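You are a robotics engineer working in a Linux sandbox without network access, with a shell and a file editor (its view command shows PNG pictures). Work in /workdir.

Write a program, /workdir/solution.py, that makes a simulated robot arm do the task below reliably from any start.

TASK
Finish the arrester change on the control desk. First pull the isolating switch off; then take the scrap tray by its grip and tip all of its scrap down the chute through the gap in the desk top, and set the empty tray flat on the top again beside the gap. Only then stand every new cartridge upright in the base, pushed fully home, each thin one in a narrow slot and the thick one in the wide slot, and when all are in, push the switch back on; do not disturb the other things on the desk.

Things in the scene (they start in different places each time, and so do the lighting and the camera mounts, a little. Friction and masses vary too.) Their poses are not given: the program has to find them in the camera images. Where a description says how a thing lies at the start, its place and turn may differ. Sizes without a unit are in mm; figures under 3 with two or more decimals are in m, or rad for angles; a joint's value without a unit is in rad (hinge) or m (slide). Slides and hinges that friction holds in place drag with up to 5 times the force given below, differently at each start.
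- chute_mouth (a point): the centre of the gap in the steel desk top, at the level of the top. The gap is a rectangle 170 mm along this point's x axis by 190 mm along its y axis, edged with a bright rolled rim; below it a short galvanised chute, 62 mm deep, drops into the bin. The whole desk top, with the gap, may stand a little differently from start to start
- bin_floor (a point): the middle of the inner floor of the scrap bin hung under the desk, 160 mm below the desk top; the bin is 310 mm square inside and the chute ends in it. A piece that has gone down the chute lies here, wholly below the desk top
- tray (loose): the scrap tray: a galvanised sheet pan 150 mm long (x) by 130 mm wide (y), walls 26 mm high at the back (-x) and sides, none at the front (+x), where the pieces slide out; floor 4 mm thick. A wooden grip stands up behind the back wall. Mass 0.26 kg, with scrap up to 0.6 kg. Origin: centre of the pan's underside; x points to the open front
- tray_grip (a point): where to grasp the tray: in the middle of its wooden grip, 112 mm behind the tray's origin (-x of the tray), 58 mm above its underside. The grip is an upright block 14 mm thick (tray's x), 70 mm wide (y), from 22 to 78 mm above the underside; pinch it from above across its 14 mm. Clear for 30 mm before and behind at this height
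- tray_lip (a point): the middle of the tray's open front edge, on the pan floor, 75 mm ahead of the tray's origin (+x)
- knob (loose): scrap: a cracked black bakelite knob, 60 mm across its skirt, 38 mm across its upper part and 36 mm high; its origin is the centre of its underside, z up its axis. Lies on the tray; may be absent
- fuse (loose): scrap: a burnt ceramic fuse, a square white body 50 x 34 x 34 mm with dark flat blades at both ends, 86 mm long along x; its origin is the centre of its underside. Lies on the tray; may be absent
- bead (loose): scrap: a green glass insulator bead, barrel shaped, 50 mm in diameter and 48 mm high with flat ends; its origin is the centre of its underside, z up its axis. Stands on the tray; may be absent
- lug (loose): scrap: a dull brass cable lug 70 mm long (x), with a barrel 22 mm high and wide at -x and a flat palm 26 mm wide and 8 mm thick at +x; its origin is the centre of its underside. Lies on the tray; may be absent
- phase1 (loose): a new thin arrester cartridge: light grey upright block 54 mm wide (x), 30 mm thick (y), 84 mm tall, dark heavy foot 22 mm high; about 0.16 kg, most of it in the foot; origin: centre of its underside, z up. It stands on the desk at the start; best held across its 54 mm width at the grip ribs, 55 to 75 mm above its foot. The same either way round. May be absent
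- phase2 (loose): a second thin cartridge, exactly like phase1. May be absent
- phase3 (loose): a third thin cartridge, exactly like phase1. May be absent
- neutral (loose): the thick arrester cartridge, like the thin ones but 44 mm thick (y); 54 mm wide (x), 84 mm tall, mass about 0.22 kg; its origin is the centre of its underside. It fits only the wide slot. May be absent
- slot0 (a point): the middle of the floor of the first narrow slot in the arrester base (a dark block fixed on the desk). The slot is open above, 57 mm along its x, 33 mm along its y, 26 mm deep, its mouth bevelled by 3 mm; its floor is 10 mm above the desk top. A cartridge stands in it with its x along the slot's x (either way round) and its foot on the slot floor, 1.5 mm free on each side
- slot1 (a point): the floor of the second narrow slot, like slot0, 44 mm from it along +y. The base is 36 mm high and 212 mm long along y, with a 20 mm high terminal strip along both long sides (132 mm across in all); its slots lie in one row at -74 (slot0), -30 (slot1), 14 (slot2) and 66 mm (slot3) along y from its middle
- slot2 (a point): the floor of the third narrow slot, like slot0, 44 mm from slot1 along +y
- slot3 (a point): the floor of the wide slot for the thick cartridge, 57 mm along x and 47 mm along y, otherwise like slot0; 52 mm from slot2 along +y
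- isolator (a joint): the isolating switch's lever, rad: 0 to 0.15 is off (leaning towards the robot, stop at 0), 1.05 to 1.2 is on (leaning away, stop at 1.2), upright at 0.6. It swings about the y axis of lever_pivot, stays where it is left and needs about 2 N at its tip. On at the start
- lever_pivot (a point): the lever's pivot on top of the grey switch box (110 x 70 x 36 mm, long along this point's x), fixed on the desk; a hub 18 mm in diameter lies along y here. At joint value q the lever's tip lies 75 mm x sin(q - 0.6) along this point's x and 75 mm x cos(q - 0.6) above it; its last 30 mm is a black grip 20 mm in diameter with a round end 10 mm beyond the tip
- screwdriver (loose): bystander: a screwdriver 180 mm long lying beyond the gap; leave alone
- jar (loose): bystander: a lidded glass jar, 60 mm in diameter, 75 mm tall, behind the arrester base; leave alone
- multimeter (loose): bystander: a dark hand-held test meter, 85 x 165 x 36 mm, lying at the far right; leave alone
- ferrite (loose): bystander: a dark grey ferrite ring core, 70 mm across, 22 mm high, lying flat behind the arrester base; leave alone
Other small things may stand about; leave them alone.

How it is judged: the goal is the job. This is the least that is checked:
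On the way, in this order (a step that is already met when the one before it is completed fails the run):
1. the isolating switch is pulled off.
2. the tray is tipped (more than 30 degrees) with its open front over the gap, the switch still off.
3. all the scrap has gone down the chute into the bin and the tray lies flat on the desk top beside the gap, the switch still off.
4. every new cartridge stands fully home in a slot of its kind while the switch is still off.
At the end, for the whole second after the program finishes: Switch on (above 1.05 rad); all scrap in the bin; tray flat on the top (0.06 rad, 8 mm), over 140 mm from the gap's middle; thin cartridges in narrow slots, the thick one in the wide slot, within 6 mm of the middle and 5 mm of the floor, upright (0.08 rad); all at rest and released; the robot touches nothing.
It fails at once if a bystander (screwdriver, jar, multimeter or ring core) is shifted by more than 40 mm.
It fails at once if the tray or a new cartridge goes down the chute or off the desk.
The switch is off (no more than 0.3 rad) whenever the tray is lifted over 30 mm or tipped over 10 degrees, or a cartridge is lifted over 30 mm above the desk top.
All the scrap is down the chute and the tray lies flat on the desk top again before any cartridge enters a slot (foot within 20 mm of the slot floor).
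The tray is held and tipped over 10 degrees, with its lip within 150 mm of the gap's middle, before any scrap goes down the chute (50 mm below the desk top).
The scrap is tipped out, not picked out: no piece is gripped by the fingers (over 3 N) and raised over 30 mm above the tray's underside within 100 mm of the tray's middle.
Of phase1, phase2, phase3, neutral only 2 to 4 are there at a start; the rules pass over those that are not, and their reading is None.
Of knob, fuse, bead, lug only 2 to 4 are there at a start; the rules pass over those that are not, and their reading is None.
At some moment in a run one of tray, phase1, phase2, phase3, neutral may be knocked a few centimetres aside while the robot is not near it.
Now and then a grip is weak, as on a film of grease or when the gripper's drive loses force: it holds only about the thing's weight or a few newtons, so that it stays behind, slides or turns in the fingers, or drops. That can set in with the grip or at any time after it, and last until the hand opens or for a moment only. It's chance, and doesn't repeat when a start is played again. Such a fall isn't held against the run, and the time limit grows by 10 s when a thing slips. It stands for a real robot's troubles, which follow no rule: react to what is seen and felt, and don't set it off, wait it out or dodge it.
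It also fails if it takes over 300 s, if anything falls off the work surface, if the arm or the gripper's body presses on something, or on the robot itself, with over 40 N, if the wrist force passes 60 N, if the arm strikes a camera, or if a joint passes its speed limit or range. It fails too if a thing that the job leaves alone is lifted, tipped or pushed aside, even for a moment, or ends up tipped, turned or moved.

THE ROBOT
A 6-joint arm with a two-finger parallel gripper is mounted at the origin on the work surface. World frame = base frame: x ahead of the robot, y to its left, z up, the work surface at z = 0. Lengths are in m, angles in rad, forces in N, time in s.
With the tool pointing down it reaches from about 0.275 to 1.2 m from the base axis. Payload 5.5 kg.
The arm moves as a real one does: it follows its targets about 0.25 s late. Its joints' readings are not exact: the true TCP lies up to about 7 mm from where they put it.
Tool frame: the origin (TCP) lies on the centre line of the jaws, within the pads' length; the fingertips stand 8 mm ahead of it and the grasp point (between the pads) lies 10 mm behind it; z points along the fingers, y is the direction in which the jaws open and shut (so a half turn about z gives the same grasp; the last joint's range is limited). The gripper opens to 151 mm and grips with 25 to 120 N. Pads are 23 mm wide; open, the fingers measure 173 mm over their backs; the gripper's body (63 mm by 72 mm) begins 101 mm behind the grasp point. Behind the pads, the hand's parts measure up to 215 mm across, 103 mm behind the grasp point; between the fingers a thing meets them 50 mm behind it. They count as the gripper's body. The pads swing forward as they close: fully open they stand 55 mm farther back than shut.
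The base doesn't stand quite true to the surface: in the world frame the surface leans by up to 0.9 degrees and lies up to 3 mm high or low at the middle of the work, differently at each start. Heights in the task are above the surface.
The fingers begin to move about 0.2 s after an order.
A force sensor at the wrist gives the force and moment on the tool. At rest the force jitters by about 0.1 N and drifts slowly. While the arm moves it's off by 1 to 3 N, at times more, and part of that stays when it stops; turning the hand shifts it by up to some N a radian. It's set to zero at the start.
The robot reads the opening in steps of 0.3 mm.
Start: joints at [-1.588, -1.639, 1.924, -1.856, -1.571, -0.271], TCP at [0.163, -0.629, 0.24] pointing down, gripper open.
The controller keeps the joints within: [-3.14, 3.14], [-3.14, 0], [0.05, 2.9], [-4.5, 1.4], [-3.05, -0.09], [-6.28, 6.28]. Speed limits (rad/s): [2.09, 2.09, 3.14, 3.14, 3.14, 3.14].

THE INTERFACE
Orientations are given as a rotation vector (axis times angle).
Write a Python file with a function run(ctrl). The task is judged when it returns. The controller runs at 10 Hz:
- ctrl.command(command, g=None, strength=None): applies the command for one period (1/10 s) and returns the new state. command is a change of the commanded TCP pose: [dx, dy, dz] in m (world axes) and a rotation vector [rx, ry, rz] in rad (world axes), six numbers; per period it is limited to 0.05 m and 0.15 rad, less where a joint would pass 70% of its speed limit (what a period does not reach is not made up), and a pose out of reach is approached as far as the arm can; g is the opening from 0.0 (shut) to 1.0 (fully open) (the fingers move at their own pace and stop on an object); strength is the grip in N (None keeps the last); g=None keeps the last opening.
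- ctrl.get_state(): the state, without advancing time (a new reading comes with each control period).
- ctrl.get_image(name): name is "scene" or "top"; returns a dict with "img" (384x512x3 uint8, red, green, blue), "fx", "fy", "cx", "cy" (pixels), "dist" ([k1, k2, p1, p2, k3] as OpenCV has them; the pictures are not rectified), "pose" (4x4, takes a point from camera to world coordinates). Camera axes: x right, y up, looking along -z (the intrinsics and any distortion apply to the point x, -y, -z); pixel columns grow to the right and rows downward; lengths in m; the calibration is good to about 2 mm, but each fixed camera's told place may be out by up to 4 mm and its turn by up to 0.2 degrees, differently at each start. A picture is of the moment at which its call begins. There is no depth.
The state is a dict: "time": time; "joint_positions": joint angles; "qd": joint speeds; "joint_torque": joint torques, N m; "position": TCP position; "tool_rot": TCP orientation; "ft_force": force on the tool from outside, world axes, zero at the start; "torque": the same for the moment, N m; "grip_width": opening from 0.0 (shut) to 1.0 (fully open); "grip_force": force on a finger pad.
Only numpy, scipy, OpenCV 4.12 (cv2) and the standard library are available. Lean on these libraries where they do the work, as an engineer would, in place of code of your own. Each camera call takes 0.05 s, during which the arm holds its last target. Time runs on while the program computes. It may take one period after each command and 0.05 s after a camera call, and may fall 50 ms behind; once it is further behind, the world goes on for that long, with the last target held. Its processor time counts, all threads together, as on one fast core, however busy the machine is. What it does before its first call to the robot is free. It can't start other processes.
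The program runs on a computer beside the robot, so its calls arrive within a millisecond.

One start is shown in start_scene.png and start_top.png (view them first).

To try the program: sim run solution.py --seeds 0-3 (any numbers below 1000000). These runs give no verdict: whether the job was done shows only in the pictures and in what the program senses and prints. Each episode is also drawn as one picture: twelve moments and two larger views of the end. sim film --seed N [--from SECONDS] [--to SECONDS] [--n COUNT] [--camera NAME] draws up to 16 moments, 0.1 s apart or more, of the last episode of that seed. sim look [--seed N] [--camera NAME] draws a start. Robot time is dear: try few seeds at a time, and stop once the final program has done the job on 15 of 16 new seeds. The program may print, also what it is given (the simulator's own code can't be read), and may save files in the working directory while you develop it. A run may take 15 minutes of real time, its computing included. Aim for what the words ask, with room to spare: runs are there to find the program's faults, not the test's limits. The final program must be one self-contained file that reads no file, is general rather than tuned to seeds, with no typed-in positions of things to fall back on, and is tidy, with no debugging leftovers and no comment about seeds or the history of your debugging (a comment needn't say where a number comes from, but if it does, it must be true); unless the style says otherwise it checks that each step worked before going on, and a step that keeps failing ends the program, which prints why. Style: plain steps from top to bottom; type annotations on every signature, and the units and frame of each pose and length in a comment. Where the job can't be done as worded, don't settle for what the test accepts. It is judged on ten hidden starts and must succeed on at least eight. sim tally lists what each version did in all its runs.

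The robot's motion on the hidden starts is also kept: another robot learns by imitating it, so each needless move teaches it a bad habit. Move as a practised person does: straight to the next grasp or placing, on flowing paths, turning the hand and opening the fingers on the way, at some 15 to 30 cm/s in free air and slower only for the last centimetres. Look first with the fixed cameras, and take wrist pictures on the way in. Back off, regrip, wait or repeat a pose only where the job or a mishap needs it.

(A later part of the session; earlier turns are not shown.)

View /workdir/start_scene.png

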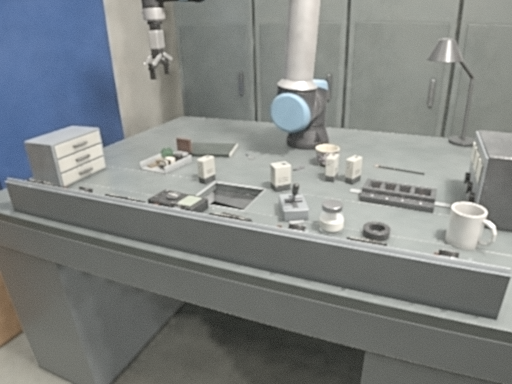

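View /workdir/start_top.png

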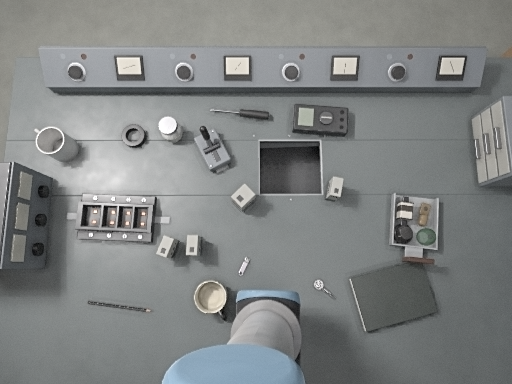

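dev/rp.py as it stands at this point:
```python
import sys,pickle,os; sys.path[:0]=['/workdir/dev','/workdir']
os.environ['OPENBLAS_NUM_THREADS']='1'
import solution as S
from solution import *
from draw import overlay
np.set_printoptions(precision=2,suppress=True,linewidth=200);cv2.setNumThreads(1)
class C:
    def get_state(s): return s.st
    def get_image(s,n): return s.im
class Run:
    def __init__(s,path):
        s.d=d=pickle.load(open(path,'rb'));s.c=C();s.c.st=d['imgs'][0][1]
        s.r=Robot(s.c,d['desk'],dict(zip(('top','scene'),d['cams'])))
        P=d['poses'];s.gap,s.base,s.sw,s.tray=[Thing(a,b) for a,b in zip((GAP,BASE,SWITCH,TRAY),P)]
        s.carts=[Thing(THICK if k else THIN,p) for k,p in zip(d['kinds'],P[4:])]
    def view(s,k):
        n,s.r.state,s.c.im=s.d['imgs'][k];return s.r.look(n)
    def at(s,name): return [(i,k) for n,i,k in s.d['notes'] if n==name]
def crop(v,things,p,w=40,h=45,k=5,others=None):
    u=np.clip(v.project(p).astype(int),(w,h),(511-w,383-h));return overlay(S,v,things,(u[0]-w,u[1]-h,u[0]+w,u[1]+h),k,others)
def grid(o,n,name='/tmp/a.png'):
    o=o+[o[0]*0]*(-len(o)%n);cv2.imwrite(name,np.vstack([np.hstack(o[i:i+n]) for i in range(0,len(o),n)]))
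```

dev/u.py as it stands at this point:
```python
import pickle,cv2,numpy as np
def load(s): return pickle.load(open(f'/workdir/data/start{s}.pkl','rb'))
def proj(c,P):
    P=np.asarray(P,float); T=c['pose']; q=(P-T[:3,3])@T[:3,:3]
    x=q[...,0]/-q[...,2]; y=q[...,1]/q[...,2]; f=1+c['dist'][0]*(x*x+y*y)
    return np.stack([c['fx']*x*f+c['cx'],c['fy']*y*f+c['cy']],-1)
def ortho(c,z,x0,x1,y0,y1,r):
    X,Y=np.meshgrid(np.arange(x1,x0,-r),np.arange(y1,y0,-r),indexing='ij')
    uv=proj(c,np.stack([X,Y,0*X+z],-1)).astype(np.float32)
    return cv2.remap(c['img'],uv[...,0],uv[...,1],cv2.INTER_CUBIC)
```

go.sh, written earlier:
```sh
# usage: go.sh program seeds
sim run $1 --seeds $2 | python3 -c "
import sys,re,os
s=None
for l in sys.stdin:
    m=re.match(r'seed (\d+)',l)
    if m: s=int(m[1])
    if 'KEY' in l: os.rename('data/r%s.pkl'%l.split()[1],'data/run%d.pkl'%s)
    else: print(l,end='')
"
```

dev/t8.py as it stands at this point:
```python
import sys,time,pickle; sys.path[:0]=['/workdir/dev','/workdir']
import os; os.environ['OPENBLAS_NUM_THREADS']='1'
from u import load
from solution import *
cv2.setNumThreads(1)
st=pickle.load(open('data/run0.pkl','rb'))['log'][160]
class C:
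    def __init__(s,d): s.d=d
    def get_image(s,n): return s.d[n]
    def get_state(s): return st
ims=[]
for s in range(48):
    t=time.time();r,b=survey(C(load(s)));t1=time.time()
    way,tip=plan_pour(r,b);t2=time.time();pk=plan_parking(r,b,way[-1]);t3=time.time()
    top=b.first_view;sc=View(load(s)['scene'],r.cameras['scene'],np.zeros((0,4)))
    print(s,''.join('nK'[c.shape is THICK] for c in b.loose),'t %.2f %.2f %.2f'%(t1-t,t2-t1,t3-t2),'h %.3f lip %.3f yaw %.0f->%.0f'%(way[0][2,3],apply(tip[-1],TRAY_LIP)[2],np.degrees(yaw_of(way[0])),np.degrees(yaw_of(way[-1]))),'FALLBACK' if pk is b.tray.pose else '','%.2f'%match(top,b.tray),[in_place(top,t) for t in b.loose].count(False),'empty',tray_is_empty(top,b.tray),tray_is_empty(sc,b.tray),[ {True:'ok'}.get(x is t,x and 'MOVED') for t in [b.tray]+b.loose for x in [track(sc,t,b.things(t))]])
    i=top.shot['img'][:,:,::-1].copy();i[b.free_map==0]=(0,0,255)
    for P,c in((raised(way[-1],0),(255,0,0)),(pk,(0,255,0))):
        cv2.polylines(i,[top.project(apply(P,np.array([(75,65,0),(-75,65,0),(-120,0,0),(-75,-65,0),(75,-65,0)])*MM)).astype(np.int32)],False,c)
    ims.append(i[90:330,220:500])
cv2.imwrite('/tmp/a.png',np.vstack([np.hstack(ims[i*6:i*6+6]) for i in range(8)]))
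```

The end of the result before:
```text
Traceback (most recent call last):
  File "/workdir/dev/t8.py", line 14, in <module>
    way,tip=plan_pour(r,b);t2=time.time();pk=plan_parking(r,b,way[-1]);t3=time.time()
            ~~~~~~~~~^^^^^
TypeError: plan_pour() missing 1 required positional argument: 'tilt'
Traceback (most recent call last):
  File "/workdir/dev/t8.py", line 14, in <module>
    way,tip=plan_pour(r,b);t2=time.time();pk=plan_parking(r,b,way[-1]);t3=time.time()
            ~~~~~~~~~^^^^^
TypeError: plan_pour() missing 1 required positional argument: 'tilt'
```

```bash
cd /workdir; sed -i 's/plan_pour(r,b)/plan_pour(r,b,.8)/' dev/t8.py; python3 dev/t8.py | cut -c1-150
```

```text
0 nn t 1.49 0.01 0.01 h 0.060 lip 0.020 yaw 43->90  0.84 0 empty False False ['ok', 'ok', 'ok']
1 nnKn t 1.43 0.02 0.02 h 0.105 lip 0.020 yaw -112->-0  0.82 0 empty False False ['ok', 'MOVED', 'ok', 'ok', 'ok']
2 nnn t 1.34 0.01 0.01 h 0.060 lip 0.020 yaw 96->90  0.88 0 empty False False ['ok', 'ok', 'ok', 'ok']
3 nnnK t 1.60 0.02 0.02 h 0.060 lip 0.020 yaw -149->104  0.80 0 empty False True ['ok', 'ok', 'ok', 'ok', 'ok']
4 nn t 1.38 0.01 0.01 h 0.060 lip 0.020 yaw -83->90  0.78 0 empty False True ['ok', 'ok', 'ok']
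5 nnnK t 1.62 0.02 0.02 h 0.105 lip 0.020 yaw -127->90  0.83 0 empty False False ['ok', 'ok', 'ok', 'ok', 'ok']
6 nnKn t 1.39 0.02 0.02 h 0.060 lip 0.020 yaw 158->104  0.86 0 empty False False ['ok', 'ok', 'ok', 'ok', 'ok']
7 nnK t 1.50 0.01 0.03 h 0.105 lip 0.020 yaw 22->-0  0.86 0 empty False False ['ok', 'ok', 'ok', 'ok']
8 nnn t 1.34 0.01 0.01 h 0.060 lip 0.020 yaw 59->90  0.78 0 empty False True ['ok', 'ok', 'ok', 'ok']
9 nK t 1.45 0.01 0.01 h 0.060 lip 0.020 yaw 98->90  0.88 0 empty False False ['ok', 'ok', 'ok']
10 nK t 1.37 0.01 0.02 h 0.060 lip 0.020 yaw 167->90  0.85 0 empty False True ['ok', 'ok', 'ok']
11 nK t 1.48 0.01 0.01 h 0.060 lip 0.020 yaw -39->90  0.81 0 empty False False ['ok', 'ok', 'ok']
12 nn t 1.45 0.01 0.03 h 0.060 lip 0.020 yaw -161->104  0.74 0 empty False True ['ok', 'ok', 'ok']
13 nK t 1.54 0.01 0.01 h 0.060 lip 0.020 yaw 125->90  0.87 0 empty False False ['ok', 'ok', 'ok']
14 nn t 1.51 0.01 0.01 h 0.060 lip 0.020 yaw 135->90  0.81 0 empty False False ['ok', 'ok', 'ok']
15 nK t 1.59 0.01 0.01 h 0.060 lip 0.020 yaw 82->90  0.84 0 empty False False ['ok', 'ok', 'ok']
16 nn t 1.20 0.01 0.02 h 0.060 lip 0.020 yaw -133->90  0.80 0 empty False False ['ok', 'ok', 'ok']
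17 nK t 1.26 0.01 0.02 h 0.060 lip 0.020 yaw -76->0  0.82 0 empty True True ['ok', 'ok', 'ok']
18 nnKn t 1.47 0.01 0.02 h 0.060 lip 0.020 yaw 89->104  0.86 0 empty False False ['ok', 'ok', 'ok', 'ok', 'ok']
19 Knn t 1.18 0.01 0.01 h 0.060 lip 0.020 yaw 86->90  0.82 0 empty False False ['ok', 'ok', 'ok', 'ok']
20 nK t 1.44 0.01 0.01 h 0.060 lip 0.020 yaw 90->90  0.79 0 empty False False ['ok', 'ok', 'ok']
21 nnn t 1.56 0.01 0.02 h 0.105 lip 0.020 yaw 48->90  0.85 0 empty False False ['ok', 'ok', 'ok', 'ok']
22 nnK t 1.42 0.02 0.01 h 0.060 lip 0.020 yaw -104->90  0.80 0 empty False False ['ok', 'ok', 'ok', 'ok']
23 Knn t 1.52 0.01 0.01 h 0.060 lip 0.020 yaw 151->90  0.85 0 empty False False ['ok', 'ok', 'ok', 'ok']
24 nnK t 1.47 0.02 0.01 h 0.060 lip 0.020 yaw -121->90  0.81 0 empty False True ['ok', 'ok', 'ok', 'ok']
25 Kn t 1.34 0.01 0.02 h 0.060 lip 0.020 yaw -6->0  0.79 0 empty False False ['ok', 'ok', 'ok']
26 nnnK t 1.49 0.01 0.01 h 0.060 lip 0.020 yaw 127->104  0.82 0 empty False False ['ok', 'ok', 'ok', 'ok', 'ok']
27 nnnK t 1.48 0.01 0.01 h 0.060 lip 0.020 yaw 171->90  0.80 0 empty False False ['ok', 'ok', 'ok', 'ok', 'ok']
28 nn t 1.41 0.01 0.02 h 0.060 lip 0.020 yaw -138->90  0.80 0 empty False True ['ok', 'ok', 'ok']
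29 nnKn t 1.72 0.01 0.01 h 0.060 lip 0.020 yaw 36->90  0.85 0 empty False False ['ok', 'ok', 'ok', 'ok', 'ok']
30 nKn t 1.32 0.02 0.01 h 0.060 lip 0.020 yaw -109->90  0.79 0 empty True True ['ok', 'ok', 'ok', 'ok']
31 Kn t 1.23 0.00 0.01 h 0.060 lip 0.020 yaw 36->90  0.70 0 empty False True ['ok', 'ok', 'ok']
32 nnKn t 1.48 0.01 0.01 h 0.060 lip 0.020 yaw 138->90  0.87 0 empty False False ['ok', 'ok', 'ok', 'ok', 'ok']
33 nnKn t 1.55 0.02 0.02 h 0.060 lip 0.020 yaw -133->104  0.77 0 empty False True ['ok', 'ok', 'ok', 'ok', 'ok']
34 nK t 1.13 0.01 0.01 h 0.060 lip 0.020 yaw 152->90  0.75 0 empty True True ['ok', 'ok', 'ok']
35 nnK t 1.37 0.01 0.01 h 0.060 lip 0.020 yaw 6->104  0.81 0 empty False False ['ok', 'ok', 'ok', 'ok']
36 nnn t 1.29 0.01 0.01 h 0.060 lip 0.020 yaw 118->90  0.85 0 empty False False ['ok', 'ok', 'ok', 'ok']
37 nK t 1.55 0.01 0.01 h 0.060 lip 0.020 yaw 70->90  0.88 0 empty False False ['ok', 'ok', 'ok']
38 nn t 1.27 0.01 0.02 h 0.060 lip 0.020 yaw -1->-0  0.81 0 empty False False ['ok', 'ok', 'ok']
39 Knnn t 1.23 0.01 0.01 h 0.060 lip 0.020 yaw 111->90  0.85 0 empty False False ['ok', 'ok', 'ok', 'ok', 'ok']
40 nnK t 1.37 0.01 0.01 h 0.060 lip 0.020 yaw 121->90  0.87 0 empty False True ['ok', 'ok', 'ok', 'ok']
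41 Kn t 1.34 0.01 0.01 h 0.060 lip 0.020 yaw 131->90  0.82 0 empty False False ['ok', 'ok', 'ok']
42 nnnK t 1.16 0.01 0.01 h 0.060 lip 0.020 yaw 114->90  0.83 0 empty False False ['ok', 'ok', 'ok', 'ok', 'ok']
43 nn t 1.25 0.01 0.01 h 0.060 lip 0.020 yaw 62->90  0.78 0 empty False False ['ok', 'ok', 'ok']
44 Kn t 1.53 0.01 0.01 h 0.105 lip 0.020 yaw 105->90  0.89 0 empty False False ['ok', 'ok', 'ok']
45 nnKn t 1.37 0.01 0.01 h 0.060 lip 0.020 yaw -65->90  0.83 0 empty False True ['ok', 'ok', 'ok', 'ok', 'ok']
46 nK t 1.26 0.01 0.01 h 0.060 lip 0.020 yaw -23->90  0.79 0 empty False True ['ok', 'ok', 'ok']
47 nnn t 1.44 0.01 0.01 h 0.060 lip 0.020 yaw -19->90  0.81 0 empty False True ['ok', 'ok', 'ok', 'ok']
```

```bash
cd /workdir; cat > dev/t10.py <<'E'
from rp import *
from u import load
R=pickle.load(open('data/layouts.pkl','rb'));rng=np.random.default_rng(0)
class C2:
    def __init__(s,d): s.d=d
    def get_image(s,n): return s.d[n]
    def get_state(s): return st
st=pickle.load(open('data/run0.pkl','rb'))['log'][0]
if not os.path.exists('/tmp/sv.pkl'):
    o={}
    for s in range(48):
        r,b=survey(C2(load(s)));o[s]=(r.cameras,[t.pose for t in(b.gap,b.base,b.switch,b.tray,*b.loose)],[t.shape is THICK for t in b.loose])
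    pickle.dump(o,open('/tmp/sv.pkl','wb'))
SV=pickle.load(open('/tmp/sv.pkl','rb'))
def raw(view,thing,others):
    guesses = [slid(thing, (0, 0, turn)) for turn in np.radians(np.arange(-45, 46, 9))]
    here = float(match_maps(view, [thing], 1, others).max())
    for score, guess in search(view, guesses, 24, thing.pose[2, 3] + 0.045, 4, others):
        if all(distance(guess, other) > 0.03 for other in others): return here,score,settle([view],guess,others)
    return here,0,thing
A=[];B=[]
for s,(cams,P,K) in SV.items():
    sc=View(load(s)['scene'],cams['scene'],np.zeros((0,4)));sw=Thing(SWITCH,P[2])
    fixed=[Thing(BASE,P[1]),sw,lever_at(sw,1.2)];mov=[Thing(TRAY,P[3])]+[Thing(THICK if k else THIN,p) for k,p in zip(K,P[4:])]
    for t in mov:
        oth=fixed+[m for m in mov if m is not t]
        h,x,g=raw(sc,t,oth);A.append([s,t.shape is TRAY,h,x,distance(g,t)*1e3])
        a=rng.uniform(0,6.28);d=rng.uniform(.015,.05);k=slid(t,(d*np.cos(a),d*np.sin(a),rng.uniform(-.4,.4)))
        h,x,g=raw(sc,k,oth);B.append([s,t.shape is TRAY,h,x,distance(g,t)*1e3,np.degrees(wrap(yaw_of(g.pose)-yaw_of(t.pose))),d*1e3,x-h])
A=np.array(A);B=np.array(B)
print('still: lowest here');print(A[np.argsort(A[:,2])[:8]]);print('still: largest gain');print(A[np.argsort(A[:,2]-A[:,3])[:8]])
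print('knocked: smallest gain');print(B[np.argsort(B[:,7])[:14]]);print('knocked: worst err');print(B[np.argsort(-B[:,4])[:16]]);print(len(B),np.percentile(B[:,4],[50,80,90]),np.percentile(abs(B[:,5]),[50,80,90,97]))
E
python3 dev/t10.py & bash dev/go.sh dev/wrapfeel.py 1-3; wait
```

```text
still: lowest here
[[ 26.     0.     0.33   0.41 108.27]
 [ 12.     1.     0.41   0.41   2.12]
 [  6.     0.     0.44   0.5    5.11]
 [  1.     0.     0.45   0.55   3.51]
 [ 45.     0.     0.45   0.48   2.26]
 [ 45.     0.     0.45   0.49   1.32]
 [ 35.     0.     0.45   0.45   6.95]
 [ 26.     0.     0.46   0.46   1.09]]
still: largest gain
[[  1.     0.     0.45   0.55   3.51]
 [ 26.     0.     0.33   0.41 108.27]
 [  6.     0.     0.44   0.5    5.11]
 [  4.     0.     0.47   0.52   2.58]
 [  2.     0.     0.59   0.64   1.52]
 [ 19.     0.     0.48   0.53   3.17]
 [ 45.     0.     0.54   0.58   2.47]
 [ 24.     0.     0.62   0.66   0.73]]
knocked: smallest gain
[[ 29.     0.     0.53   0.58   1.81   1.99  20.72   0.05]
 [ 30.     0.     0.49   0.55   2.56   0.09  23.62   0.07]
 [ 26.     1.     0.57   0.65   1.77   0.34  18.28   0.08]
 [ 26.     0.     0.34   0.44  10.48  -4.68  31.67   0.1 ]
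 [ 29.     0.     0.25   0.39   5.32 -20.68  34.49   0.14]
 [ 13.     0.     0.48   0.63   0.99   0.49  19.44   0.15]
 [ 17.     0.     0.31   0.46   0.57   5.9   21.79   0.15]
 [ 29.     0.     0.49   0.65   1.54  -0.57  15.43   0.16]
 [ 21.     1.     0.5    0.67   1.83   0.58  32.76   0.17]
 [ 35.     1.     0.55   0.72   0.88  -0.76  15.17   0.17]
 [ 43.     1.     0.34   0.52   6.53  -0.13  34.8    0.19]
 [ 32.     0.     0.32   0.5    0.71  -1.2   21.69   0.19]
 [ 46.     0.     0.26   0.45   1.53   2.04  21.98   0.19]
 [ 40.     0.     0.35   0.54   1.37   2.84  21.71   0.2 ]]
knocked: worst err
[[ 45.     0.    -0.04   0.49  11.48  41.85  42.07   0.53]
 [ 26.     0.     0.34   0.44  10.48  -4.68  31.67   0.1 ]
 [ 35.     0.     0.17   0.49   7.6   -4.65  24.26   0.33]
 [ 10.     0.     0.24   0.61   6.59 -40.06  22.91   0.37]
 [ 43.     1.     0.34   0.52   6.53  -0.13  34.8    0.19]
 [ 43.     0.     0.2    0.5    5.91  -2.16  47.96   0.3 ]
 [ 30.     0.     0.2    0.52   5.77  32.77  35.65   0.32]
 [ 29.     0.     0.25   0.39   5.32 -20.68  34.49   0.14]
 [ 33.     0.     0.16   0.58   5.11  40.12  43.77   0.42]
 [ 28.     0.     0.02   0.54   5.05  15.23  46.46   0.52]
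 [ 45.     0.     0.13   0.42   5.04  47.44  25.36   0.29]
 [ 44.     1.     0.28   0.54   4.86   3.52  31.91   0.26]
 [ 11.     0.     0.08   0.54   4.67  18.32  43.63   0.45]
 [  9.     0.     0.01   0.59   4.5    0.64  44.45   0.59]
 [ 26.     0.     0.07   0.67   4.26 -10.4   35.42   0.6 ]
 [  5.     0.     0.29   0.56   4.23  -0.11  25.45   0.28]]
183 [1.45 2.91 3.91] [ 1.47  4.58  9.58 30.35]
seed 1: ran (62.37 s, 1.82 s of it while the program computed)
  peaks (forces smoothed over 0.04 s; joint_speed as a share of its limit): {'wrist_N': 24.19, 'joint_speed': 0.44}
  printed:
    [0-77] push_lever True
    [141-141] tray_sits_firm True
    [159-159] tray_sits_firm True
    [212-212] tray_is_empty True
    [77-212] pour True
    [273-273] sight_in_hand [ 0.  -5.2  0.9]
    [273-334] feel_for_slot [ 3.8 -2.6  3.2]
    [334-350] push_home True -26.1 lat[0.5 0.2]
    [359-359] foot_shows False
    [406-406] sight_in_hand [-0.  -2.1  4.6]
    [406-464] feel_for_slot [ 4.1 -3.4  6.2]
    [464-480] push_home True -26.1 lat[0.1 0.1]
    [489-489] foot_shows False
    [548-548] sight_in_hand [-0.   5.4  4.9]
    Stopped: the slot's wall was not felt.
seed 2: ran (54.1 s, 1.5 s of it while the program computed)
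  peaks (forces smoothed over 0.04 s; joint_speed as a share of its limit): {'wrist_N': 25.3, 'joint_speed': 0.32}
  printed:
    [0-79] push_lever True
    [127-127] tray_sits_firm True
    [145-145] tray_sits_firm True
    [183-183] tray_is_empty True
    [79-183] pour True
    [245-245] sight_in_hand [-0.   3.8 -0.5]
    [245-305] feel_for_slot [-2.7 -1.  -2.2]
    [305-321] push_home True -25.7 lat[ 0.1 -0. ]
    [330-330] foot_shows False
    [387-387] sight_in_hand [-0.   2.8 -0.5]
    [387-447] feel_for_slot [-2.8 -0.9 -2.1]
    [447-462] push_home True -25.1 lat[ 0.1 -0. ]
    [471-471] foot_shows False
    Stopped: the load slipped from the fingers.
seed 3: ran (21.52 s, 1.57 s of it while the program computed)
  peaks (forces smoothed over 0.04 s; joint_speed as a share of its limit): {'wrist_N': 15.66, 'joint_speed': 0.35}
  printed:
    [0-75] push_lever True
    [135-135] tray_sits_firm False
    Stopped: the tray slid in the fingers.
seed 1 drawn, picture: /workdir/pics/film_64_1.png
seed 2 drawn, picture: /workdir/pics/film_64_2.png
seed 3 drawn, picture: /workdir/pics/film_64_3.png
3 run
```

```bash
cd /workdir && wc solution.py && sed -n 1,480p solution.py
```

```bash
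cd /workdir && sed -n 480,820p solution.py
```

```bash
cd /workdir && sed -n '820,$p' solution.py; cat dev/wrap.py dev/wrapfeel.py dev/go.sh dev/show.py dev/rp.py dev/ed.py
```

```text
 1386  9288 71553 solution.py
"""Arrester change on the control desk.

Frames: "world" is the robot's base frame. "Desk" is the world frame leaned and lifted a
little so that the desk top is its plane z = 0; everything outside class Robot is in it.
A pose is a 4x4 matrix that takes a point from a thing's own frame to the desk frame.
Lengths are in m, angles in rad, forces in N and times in s unless a comment says otherwise.
"""
from __future__ import annotations

from collections import deque
from dataclasses import dataclass, replace
from functools import cached_property
from itertools import product
from typing import Any, Callable, Sequence

import cv2
import numpy as np
from scipy.ndimage import gaussian_filter1d, maximum_filter
from scipy.spatial.transform import Rotation

Array = np.ndarray
Vector = Sequence[float] | np.ndarray
MM = 0.001
X, Y, Z = np.eye(3)


class Mishap(Exception):
    """A step went wrong in a way that a fresh look and another try may mend."""


class Failure(Exception):
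    """A step keeps failing, so the job ends."""


# ---------------------------------------------------------------------------- geometry

def make_pose(position: Vector = (0, 0, 0), turn: Vector = (0, 0, 0)) -> Array:
    """Pose from a position (m) and a rotation vector (rad), both in the parent frame."""
    pose = np.eye(4)
    pose[:3, :3] = cv2.Rodrigues(np.asarray(turn, float))[0]
    pose[:3, 3] = position
    return pose


def level_pose(x: float, y: float, z: float, yaw: float) -> Array:
    """Upright pose at x, y, z (m), turned by yaw (rad) about the parent's z axis."""
    return make_pose((x, y, z), yaw * Z)


def raised(pose: Array, height: float) -> Array:
    """The pose moved straight up or down to a height (m) above the desk top."""
    return make_pose((height - pose[2, 3]) * Z) @ pose


def inverse(pose: Array) -> Array:
    return np.linalg.inv(pose)


def apply(pose: Array, points: Vector) -> Array:
    """Points (m) taken from the pose's own frame to its parent frame."""
    return np.asarray(points) @ pose[:3, :3].T + pose[:3, 3]


def yaw_of(pose: Array) -> float:
    """Heading (rad) of the pose's x axis."""
    return float(np.arctan2(pose[1, 0], pose[0, 0]))


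def tilt_of(pose: Array) -> float:
    """Angle (rad) between the pose's z axis and the vertical."""
    return float(np.arccos(np.clip(pose[2, 2], -1, 1)))


def wrap(angle: float) -> float:
    return (angle + np.pi) % (2 * np.pi) - np.pi


def unit(vectors: Array) -> Array:
    return vectors / (np.linalg.norm(vectors, axis=-1, keepdims=True) + 1e-12)


# ---------------------------------------------------------------------------- models of the things

# How an edge looks: the face inside it is brighter, darker, either, or redder; or it is a bright line.
BRIGHT, DARK, EITHER, RED, LINE = range(5)


@dataclass(frozen=True, eq=False)
class Shape:
    """What the cameras can see of a thing, in m in the thing's own frame."""
    edges: Array    # a row per edge sample: point, outward direction, face normal, silhouette only?, look
    boxes: Array    # (n, 2, 3) low and high corners of its solid parts


@dataclass(frozen=True, eq=False)
class Thing:
    shape: Shape
    pose: Array     # own frame to desk frame, m


def distance(one: Thing, other: Thing) -> float:
    """Distance (m) between two things' origins, along the desk."""
    return float(np.linalg.norm(one.pose[:2, 3] - other.pose[:2, 3]))


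def clearance(points: Array, things: Sequence[Thing]) -> float:
    """Least distance (m) from any of the points (m, desk frame) to the things' solid parts."""
    least = 1.0
    for thing in things:
        local, boxes = apply(inverse(thing.pose), points.reshape(-1, 3)), thing.shape.boxes
        outside = np.maximum(np.maximum(boxes[:, :1] - local, local - boxes[:, 1:]), 0)
        least = min(least, float(np.sqrt((outside ** 2).sum(-1).min(initial=1.0))))
    return least


def face(centre: Vector, size: Vector, normal: Array, look: int, sides: Sequence[Array] = (),
         silhouette: bool = False, spacing: float = 7.0) -> Array:
    """Edge samples round an axis-aligned rectangle given in mm in the thing's frame.

    `sides` picks edges by their outward direction. Silhouette edges count only while the
    face beyond them is turned away from the camera.
    """
    rows = []
    for out in sides or [s * axis for axis in (X, Y, Z) for s in (1, -1) if not axis @ normal]:
        along = np.cross(normal, out)
        length = abs(along) @ size
        count = max(2, round(length / spacing))
        for offset in ((np.arange(count) + 0.5) / count - 0.5) * (length - 2):
            point = np.add(centre, out * size / 2) + along * offset
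            rows.append([*(point * MM), *out, *normal, silhouette, look])
    return np.array(rows)


def block_outline(centre: Vector, size: Vector, look: int, sides: Sequence[Array], spacing: float = 7.0) -> Array:
    """Silhouette edges of the four upright faces of a block given in mm in the thing's frame."""
    return np.vstack([
        face(np.add(centre, normal * size / 2), size, normal, look,
             [out for out in sides if not out @ normal], True, spacing)
        for normal in (X, -X, Y, -Y)])


def make_shape(edges: Sequence[Array], blocks: Sequence[tuple[Vector, Vector]]) -> Shape:
    """Shape from edge samples and (centre, size) blocks in mm in the thing's frame."""
    boxes = [[np.subtract(c, np.divide(s, 2)), np.add(c, np.divide(s, 2))] for c, s in blocks]
    return Shape(np.vstack([np.zeros((0, 11)), *edges]), np.reshape(boxes, (-1, 2, 3)) * MM)


def cartridge_shape(thickness: float) -> Shape:
    """A cartridge of the given thickness (mm): light body, dark foot, dark window on top."""
    around = (X, -X, Y, -Y)
    body, foot = (54, thickness, 62), (54, thickness, 22)
    return make_shape(
        [face((0, 0, 84), body, Z, BRIGHT),
         face((12, 0, 84), (14, 12, 0), Z, DARK, spacing=4),
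         face((0, 0, 0), foot, -Z, DARK, silhouette=True),
         block_outline((0, 0, 53), body, EITHER, (*around, Z)),
         block_outline((0, 0, 11), foot, DARK, (*around, -Z)),
         *[face(n * foot / 2 + 11 * Z, foot, n, DARK, [Z]) for n in around]],
        [((0, 0, 42), (54, thickness, 84))])


SLOT_Y = (-74, -30, 14, 66)         # mm along the base's y axis; the last slot is the wide one
CARTRIDGE_HEIGHT = 0.084            # m
SLOT_FLOOR = 0.010                  # m above the desk top
BASE_TOP = 0.036                    # m above the desk top
PIVOT_HEIGHT = 0.040                # m, the lever's pivot above the desk top
OFF, ON = 0.0, 1.2                  # rad, the lever's stops
GAP_HALF = np.array([0.085, 0.095])             # m, along the gap's x and y
TRAY_GRIP = np.array([-0.112, 0.0, 0.058])      # m, tray frame
TRAY_LIP = np.array([0.075, 0.0, 0.004])        # m, tray frame

THIN, THICK = cartridge_shape(30), cartridge_shape(44)
GAP = make_shape([face((0, 0, 0), (170, 190, 0), Z, LINE, spacing=20),
                  face((0, 0, 0), (164, 184, 0), Z, DARK, spacing=10)], [])
BASE = make_shape(
    [*[face((0, y, 36), (60, 50 if y == SLOT_Y[3] else 36, 0), Z, DARK, spacing=12) for y in SLOT_Y],
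     *[face((x, y, 21), (12, 12, 0), Z, BRIGHT) for x in (-53, 53) for y in SLOT_Y],
     *[face((0, y, 2), (20, 44, 0), Z, BRIGHT, (X, -X, np.sign(y) * Y), spacing=10) for y in (-128, 128)],
     face((0, 0, 36), (80, 212, 0), Z, DARK, (Y, -Y), silhouette=True, spacing=10),
     block_outline((0, 0, 10), (132, 212, 20), DARK, (X, -X, Y, -Y))],
    [((0, 0, 18), (80, 212, 36)), ((0, 0, 10), (132, 212, 20))])
SWITCH = make_shape(
    [face((0, 0, 36), (110, 70, 0), Z, EITHER, spacing=10),
     face((-28, 0, 36), (28, 16, 0), Z, DARK, (-X, Y, -Y), spacing=5),
     *[face((0, y, 40), (18, 17, 0), Z, DARK, (X, -X, np.sign(y) * Y), spacing=4) for y in (-17.5, 17.5)],
     block_outline((0, 0, 18), (110, 70, 36), EITHER, (X, -X, Y, -Y))],
    [((0, 0, 18), (110, 70, 36))])
TRAY = make_shape(
    [face((0, 0, 26), (146, 126, 0), Z, LINE, (-X, Y, -Y)),
     face((0, 0, 4), (150, 120, 0), Z, BRIGHT, [X], spacing=12),
     block_outline((0, 0, 13), (150, 130, 26), EITHER, [-Z], spacing=14),
     face((-112, 0, 78), (14, 70, 0), Z, RED, silhouette=True, spacing=5),
     block_outline((-112, 0, 50), (14, 70, 56), RED, (X, -X, Y, -Y, Z, -Z))],
    [((0, 0, 2), (150, 130, 4)), ((-73, 0, 13), (4, 130, 26)), ((0, 63, 13), (150, 4, 26)),
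     ((0, -63, 13), (150, 4, 26)), ((-112, 0, 50), (14, 70, 56))])
LEVER = make_shape([], [((0, 0, 43), (20, 20, 84))])    # origin at the pivot, z along the lever


def lever_at(switch: Thing, angle: float) -> Thing:
    """The lever at the given joint value (rad)."""
    return Thing(LEVER, switch.pose @ make_pose(PIVOT_HEIGHT * Z, (angle - 0.6) * Y))


# ---------------------------------------------------------------------------- vision

# m, desk frame: the middles of the squares in which the desk before the robot is searched
TILES = np.array(list(product((0.34, 0.65), (-0.45, -0.15, 0.15, 0.45))))


@dataclass(frozen=True, eq=False)
class View:
    """One picture with its calibration."""
    shot: dict[str, Any]    # as the controller gives it
    pose: Array             # camera to desk frame, m
    arm: Array              # (n, 4) centres and radii of balls that cover the arm, m, desk frame

    @cached_property
    def channels(self) -> Array:
        """Brightness and redness of every pixel."""
        weights = np.array([[0.3, 0.5, 0.2], [2.0, -1.5, -0.5]])
        return cv2.transform(self.shot["img"].astype(np.float32), weights)

    def pixels(self, points: Array) -> Array:
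        """Pixel (column, row) of points given in m in the camera frame."""
        flat = points[..., :2] / points[..., 2:] * (-1, 1)
        square = (flat ** 2).sum(-1, keepdims=True)
        k1, k2, _, _, k3 = self.shot["dist"]
        flat = flat * (1 + square * (k1 + square * (k2 + square * k3)))
        return flat * (self.shot["fx"], self.shot["fy"]) + (self.shot["cx"], self.shot["cy"])

    def project(self, points: Vector) -> Array:
        """Pixel (column, row) of points given in m in the desk frame."""
        return self.pixels(apply(inverse(self.pose), points))

    def locate(self, pixel: Vector, height: float) -> Array:
        """The point (m, desk frame) seen at a pixel, given its height (m) above the desk top."""
        shot = self.shot
        matrix = np.array([[shot["fx"], 0, shot["cx"]], [0, shot["fy"], shot["cy"]], [0, 0, 1]])
        u, v = cv2.undistortPoints(np.array([[pixel]], float), matrix, shot["dist"])[0, 0]
        ray, eye = self.pose[:3, :3] @ (u, -v, -1), self.pose[:3, 3]
        return eye + ray * (height - eye[2]) / ray[2]

    def sample(self, pixels: Array) -> Array:
        """Brightness and redness at an (n, m, 2) array of pixels."""
        return cv2.remap(self.channels, pixels.astype(np.float32), None, cv2.INTER_CUBIC,
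                         borderMode=cv2.BORDER_REPLICATE)

    def sees(self, points: Array, things: Sequence[Thing]) -> Array:
        """Which of the points (m, desk frame) neither the arm nor the things hide."""
        eye = self.pose[:3, 3]
        rays = unit(eye - points)
        to_ball = self.arm[:, None, :3] - points
        ahead = np.maximum((to_ball * rays).sum(-1), 0)
        clear = ((to_ball ** 2).sum(-1) - ahead ** 2 > self.arm[:, 3:] ** 2).all(0)
        for thing in things:
            start = apply(inverse(thing.pose), points + 3 * MM * rays)
            hits = (thing.shape.boxes[:, :, None] - start) / (rays @ thing.pose[:3, :3] + 1e-9)
            enter, leave = hits.min(1).max(-1), hits.max(1).min(-1)
            clear &= (leave < np.maximum(enter, 0)).all(0)
        return clear

    def edges_of(self, thing: Thing, others: Sequence[Thing] = ()) -> Array:
        """The edge samples of a thing that show, with a last column for how squarely they are seen (0 to 1)."""
        edges = thing.shape.edges
        rays = unit(apply(inverse(thing.pose), self.pose[:3, 3]) - edges[:, :3])
        facing, beyond = (edges[:, 6:9] * rays).sum(1), (edges[:, 3:6] * rays).sum(1)
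        edges = np.c_[edges, np.hypot(facing, beyond) * np.minimum(facing / 0.3, 1)]
        edges = edges[(facing > 0.05) & ((edges[:, 9] == 0) | (beyond < 0.12))]
        return edges[self.sees(apply(thing.pose, edges[:, :3]), [thing, *others])]

    def trace(self, edges: Array, to_camera: Array) -> tuple[Array, Array]:
        """Pixels of edge samples and their outward unit normals in the picture."""
        point, out = edges[:, :3], edges[:, 3:6]
        probes = np.stack([point, point + MM * np.cross(edges[:, 6:9], out), point + MM * out])
        pixel, along, outward = self.pixels(apply(to_camera, probes))
        normal = unit((along - pixel)[:, ::-1] * (1, -1))
        return pixel, normal * np.sign((normal * (outward - pixel)).sum(1, keepdims=True))


def edge_fields(channels: Array) -> Array:
    """Nine maps of edge direction, nearly free of the lighting; `edge_weights` combines them."""
    bright = cv2.GaussianBlur(np.log(np.maximum(channels[..., 0], 0) + 25), (0, 0), 0.6)
    red = cv2.GaussianBlur(channels[..., 1], (0, 0), 0.8)
    fields = []
    for image, floor in ((bright, 0.035), (red, 5.0)):
        gx, gy = (cv2.Sobel(image, -1, *order, scale=1 / 8) for order in ((1, 0), (0, 1)))
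        size = np.sqrt(gx * gx + gy * gy + floor ** 2)
        fields += [gx / size, gy / size]
    fields += [fields[0] ** 2 - fields[1] ** 2, 2 * fields[0] * fields[1]]
    xx, xy, yy = (cv2.Sobel(bright, -1, *order, scale=1 / 4) for order in ((2, 0), (1, 1), (0, 2)))
    size = np.sqrt(xx * xx + 2 * xy * xy + yy * yy + 0.05 ** 2)
    return np.stack(fields + [xx / size, xy / size, yy / size])


def edge_weights(edges: Array, normal: Array) -> Array:
    """For each edge sample, its mix of the nine fields; on a perfect match they add up to nearly 1."""
    look, (u, v) = edges[:, 10], normal.T
    step = (look == DARK) * 1.0 - (look == BRIGHT)
    red, either, line = (look == RED) * 1.0, (look == EITHER) * 1.0, (look == LINE) * 1.0
    mix = np.stack([step * u, step * v, -red * u, -red * v, either * (u * u - v * v), either * 2 * u * v,
                    -line * u * u, -line * 2 * u * v, -line * v * v], 1)
    return (mix * edges[:, 11:] / (edges[:, 11].sum() + 4)).astype(np.float32)


def match_maps(view: View, guesses: Sequence[Thing], reach: int, others: Sequence[Thing] = ()) -> Array:
    """Match (1 is perfect) of each guess when shifted by up to `reach` pixels each way in the picture."""
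    traces = []
    for guess in guesses:
        edges = view.edges_of(guess, others)
        pixel, normal = view.trace(edges, inverse(view.pose) @ guess.pose)
        traces.append((np.rint(pixel).astype(int), edge_weights(edges, normal)))
    side = 2 * reach + 1
    maps = np.zeros((len(guesses), side, side), np.float32)
    every = np.vstack([pixel for pixel, _ in traces])
    if len(every):
        low, high = every.min(0) - reach - 3, every.max(0) + reach + 4
        grid = np.stack(np.meshgrid(np.arange(low[0], high[0]), np.arange(low[1], high[1])), -1)
        crop = cv2.remap(view.channels, grid.astype(np.int16), None, cv2.INTER_NEAREST,
                         borderMode=cv2.BORDER_REPLICATE)
        windows = np.lib.stride_tricks.sliding_window_view(edge_fields(crop), (side, side), (1, 2))
        for result, (pixel, weights) in zip(maps, traces):
            sample, field = np.nonzero(weights)
            column, row = (pixel[sample] - low - reach).T
            result[:] = np.tensordot(weights[sample, field], windows[field, row, column], 1)
    return maps


def search(view: View, guesses: Sequence[Thing], reach: int, height: float, count: int = 1,
           others: Sequence[Thing] = ()) -> list[tuple[float, Thing]]:
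    """The best matches found by sliding the guesses, all at one place, over the desk.

    `reach` is in pixels; `height` (m above the desk top) is where most of the edges are.
    """
    maps = match_maps(view, guesses, reach, others)
    best = maps.max(0)
    rows, columns = np.nonzero(best == maximum_filter(best, 9))
    anchor = np.array([*guesses[0].pose[:2, 3], height])
    found = []
    for peak in np.argsort(-best[rows, columns])[:count]:
        row, column = rows[peak], columns[peak]
        guess = guesses[maps[:, row, column].argmax()]
        shift = view.locate(view.project(anchor) + (column - reach, row - reach), height) - anchor
        found.append((float(best[row, column]), replace(guess, pose=make_pose(shift) @ guess.pose)))
    return found


def match(view: View, thing: Thing, others: Sequence[Thing] = ()) -> float:
    """How well (1 is perfect) the picture shows the thing where it is believed to be."""
    return float(match_maps(view, [thing], 0, others).max())


def edge_offsets(view: View, edges: Array, pixel: Array, normal: Array, reach: float) -> tuple[Array, Array]:
    """How far (pixels) along its normal each edge sample's edge really is, and a weight for that."""
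    half = int(2 * reach) + 1
    steps = np.arange(-half - 3, half + 4) * 0.5
    profile = view.sample(pixel[:, None] + steps[:, None] * normal[:, None])
    look = edges[:, 10:11]
    value = gaussian_filter1d(np.where(look == RED, profile[..., 1], profile[..., 0]), 0.8, axis=1)
    fall = value[:, 2:-4] - value[:, 4:-2]
    ridge = value[:, 3:-3] - (value[:, :-6] + value[:, 6:]) / 2
    response = np.select([look == DARK, look == EITHER, look == LINE], [-fall, abs(fall), ridge], fall)
    before, here, after = response[:, :-2], response[:, 1:-1], response[:, 2:]
    steps = steps[4:-4]
    peaks = np.where((here >= before) & (here > after), np.maximum(here, 0), 0)
    pick = np.arange(len(edges)), (peaks * np.exp(-(steps / reach) ** 2)).argmax(1)
    bend = np.maximum(2 * here - before - after, 1e-6)[pick]
    offset = steps[pick[1]] + np.clip(0.25 * (after - before)[pick] / bend, -0.25, 0.25)
    return offset, edges[:, 11] * peaks[pick] ** 2 / (peaks[pick] ** 2 + 12.0 ** 2)


def fit(pairs: Sequence[tuple[View, Array]], place: Callable[[Array], list[Array]], spread: Array,
        start: Array | None = None) -> Array:
    """Parameters that lay model edges on the pictures' edges, by robust Gauss-Newton steps.

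    `pairs` holds a view and edge samples; `place` gives each pair's thing-to-camera pose for
    a parameter vector; `spread` is each parameter's expected size about zero (m or rad).
    """
    def trace_all(values: Array) -> list[tuple[Array, Array]]:
        return [view.trace(edges, pose) for (view, edges), pose in zip(pairs, place(values))]

    def pixels_all(values: Array) -> Array:
        return np.vstack([view.pixels(apply(pose, edges[:, :3])) for (view, edges), pose in zip(pairs, place(values))])

    values = np.zeros(len(spread)) if start is None else start.copy()
    normal, here = np.vstack([normal for _, normal in trace_all(values)]), pixels_all(values)
    slopes = np.stack([((pixels_all(values + step) - here) * normal).sum(1) / 1e-5
                       for step in 1e-5 * np.eye(len(values))], 1)
    for reach in (2.5, 2.0, 1.5, 1.5):
        found = [edge_offsets(view, edges, *trace, reach)
                 for (view, edges), trace in zip(pairs, trace_all(values)) if len(edges)]
        offset, trust = (np.concatenate(column) for column in zip(*found))
        step = np.zeros(len(values))
        for scale in (reach / 2, reach / 3, reach / 4):
            weight = trust / (1 + ((offset - slopes @ step) / scale) ** 2) ** 2 / 0.5 ** 2
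            step = np.linalg.solve(slopes.T * weight @ slopes + np.diag(spread ** -2.0),
                                   slopes.T * weight @ offset - values / spread ** 2)
        values += step
    return values


def slid(thing: Thing, step: Vector) -> Thing:
    """The thing moved over the desk by x, y (m, desk frame) and turned by a yaw (rad) on the spot."""
    pose = make_pose(turn=step[2] * Z) @ thing.pose
    pose[:3, 3] = thing.pose[:3, 3] + (step[0], step[1], 0)
    return replace(thing, pose=pose)


def settle(views: Sequence[View], thing: Thing, others: Sequence[Thing] = ()) -> Thing:
    """A thing on the desk, its place and yaw refined against the pictures."""
    pairs = [(view, view.edges_of(thing, others)) for view in views]
    if not any(len(edges) for _, edges in pairs):
        return thing
    return slid(thing, fit(pairs, lambda step: [inverse(view.pose) @ slid(thing, step).pose for view in views],
                           np.array([0.008, 0.008, 0.15])))


def turned(shape: Shape, x: float, y: float, limit: float, step: float) -> list[Thing]:
    """Guesses standing at x, y (m, desk frame), with yaws from -limit to limit (degrees)."""
    return [Thing(shape, level_pose(x, y, 0, yaw)) for yaw in np.radians(np.arange(-limit, limit + 1, step))]


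def scan(top: View, shape: Shape, height: float, limit: float, step: float,
         count: int = 1) -> list[tuple[float, Thing]]:
    """The best matches of an upright shape all over the desk in front of the robot, best first."""
    found = []
    for x, y in TILES:
        found += search(top, turned(shape, x, y, limit, step), 62, height, count)
    return sorted(found, key=lambda entry: -entry[0])


def find_tray(top: View) -> tuple[float, Thing]:
    """The tray and its match: tried at every yaw about each patch that could be its wooden grip."""
    red = cv2.GaussianBlur(top.channels[..., 1], (0, 0), 1.0)
    _, _, stats, centres = cv2.connectedComponentsWithStats((red > np.median(red) + 25).astype(np.uint8))
    found = [(0.0, Thing(TRAY, np.eye(4)))]
    for centre in centres[(stats[:, 4] > 25) & (stats[:, 4] < 900)]:
        grip = top.locate(centre, TRAY_GRIP[2])
        if 0.1 < grip[0] < 0.85 and abs(grip[1]) < 0.7:
            guesses = [Thing(TRAY, level_pose(*grip[:2], 0, yaw) @ make_pose(TRAY_GRIP[0] * -X))
                       for yaw in np.radians(np.arange(0, 360, 4))]
            found += search(top, guesses, 4, 0.04)
    return max(found, key=lambda entry: entry[0])


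def lid_of(shape: Shape) -> Shape:
    """Only the edges of a cartridge's top face and window."""
    return replace(shape, edges=shape.edges[shape.edges[:, 8] == 1])


def find_upright(top: View) -> list[Thing]:
    """Every cartridge whose lid shows, taken to stand on the desk: an even face with a dark window."""
    found = [(score, replace(guess, shape=shape)) for shape in (THIN, THICK)
             for score, guess in scan(top, lid_of(shape), CARTRIDGE_HEIGHT, 174, 12, 4)]
    spots = np.array([[(12, 0, 84), *product((-20, -10, 0), (-9, 0, 9), [84])]]) * MM   # cartridge frame
    cartridges: list[Thing] = []
    for score, guess in sorted(found, key=lambda entry: -entry[0]):
        if score > 0.6 and all(distance(guess, other) > 0.028 for other in cartridges):
            lid = settle([top], replace(guess, shape=lid_of(guess.shape)))
            window, *plain = top.sample(top.project(apply(lid.pose, spots)))[0, :, 0]
            if match(top, lid) > 0.73 and min(plain) > 0.75 * max(plain) and window < 0.75 * min(plain):
                cartridges.append(replace(guess, pose=lid.pose))
    return cartridges


def track(view: View, thing: Thing, others: Sequence[Thing]) -> Thing | None:
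    """The thing itself if it is still in its place, its new self if it was knocked, None if it is lost."""
    guesses = [slid(thing, (0, 0, turn)) for turn in np.radians(np.arange(-45, 46, 9))]
    here = float(match_maps(view, [thing], 1, others).max())
    for score, guess in search(view, guesses, 24, thing.pose[2, 3] + 0.045, 4, others):
        if score > max(here + 0.1, 0.4) and all(distance(guess, other) > 0.03 for other in others):
            return settle([view], guess, others)
    return thing if here > 0.25 else None


def find_fallen(top: View, scene: View, shape: Shape, near: Array, tilts: Sequence[Vector],
                others: Sequence[Thing]) -> Thing | None:
    """A thing that may have come to rest in any pose, sought outwards from `near` (m, desk frame).

    `tilts` are the rotation vectors (rad, own frame) away from upright that are worth a try.
    """
```

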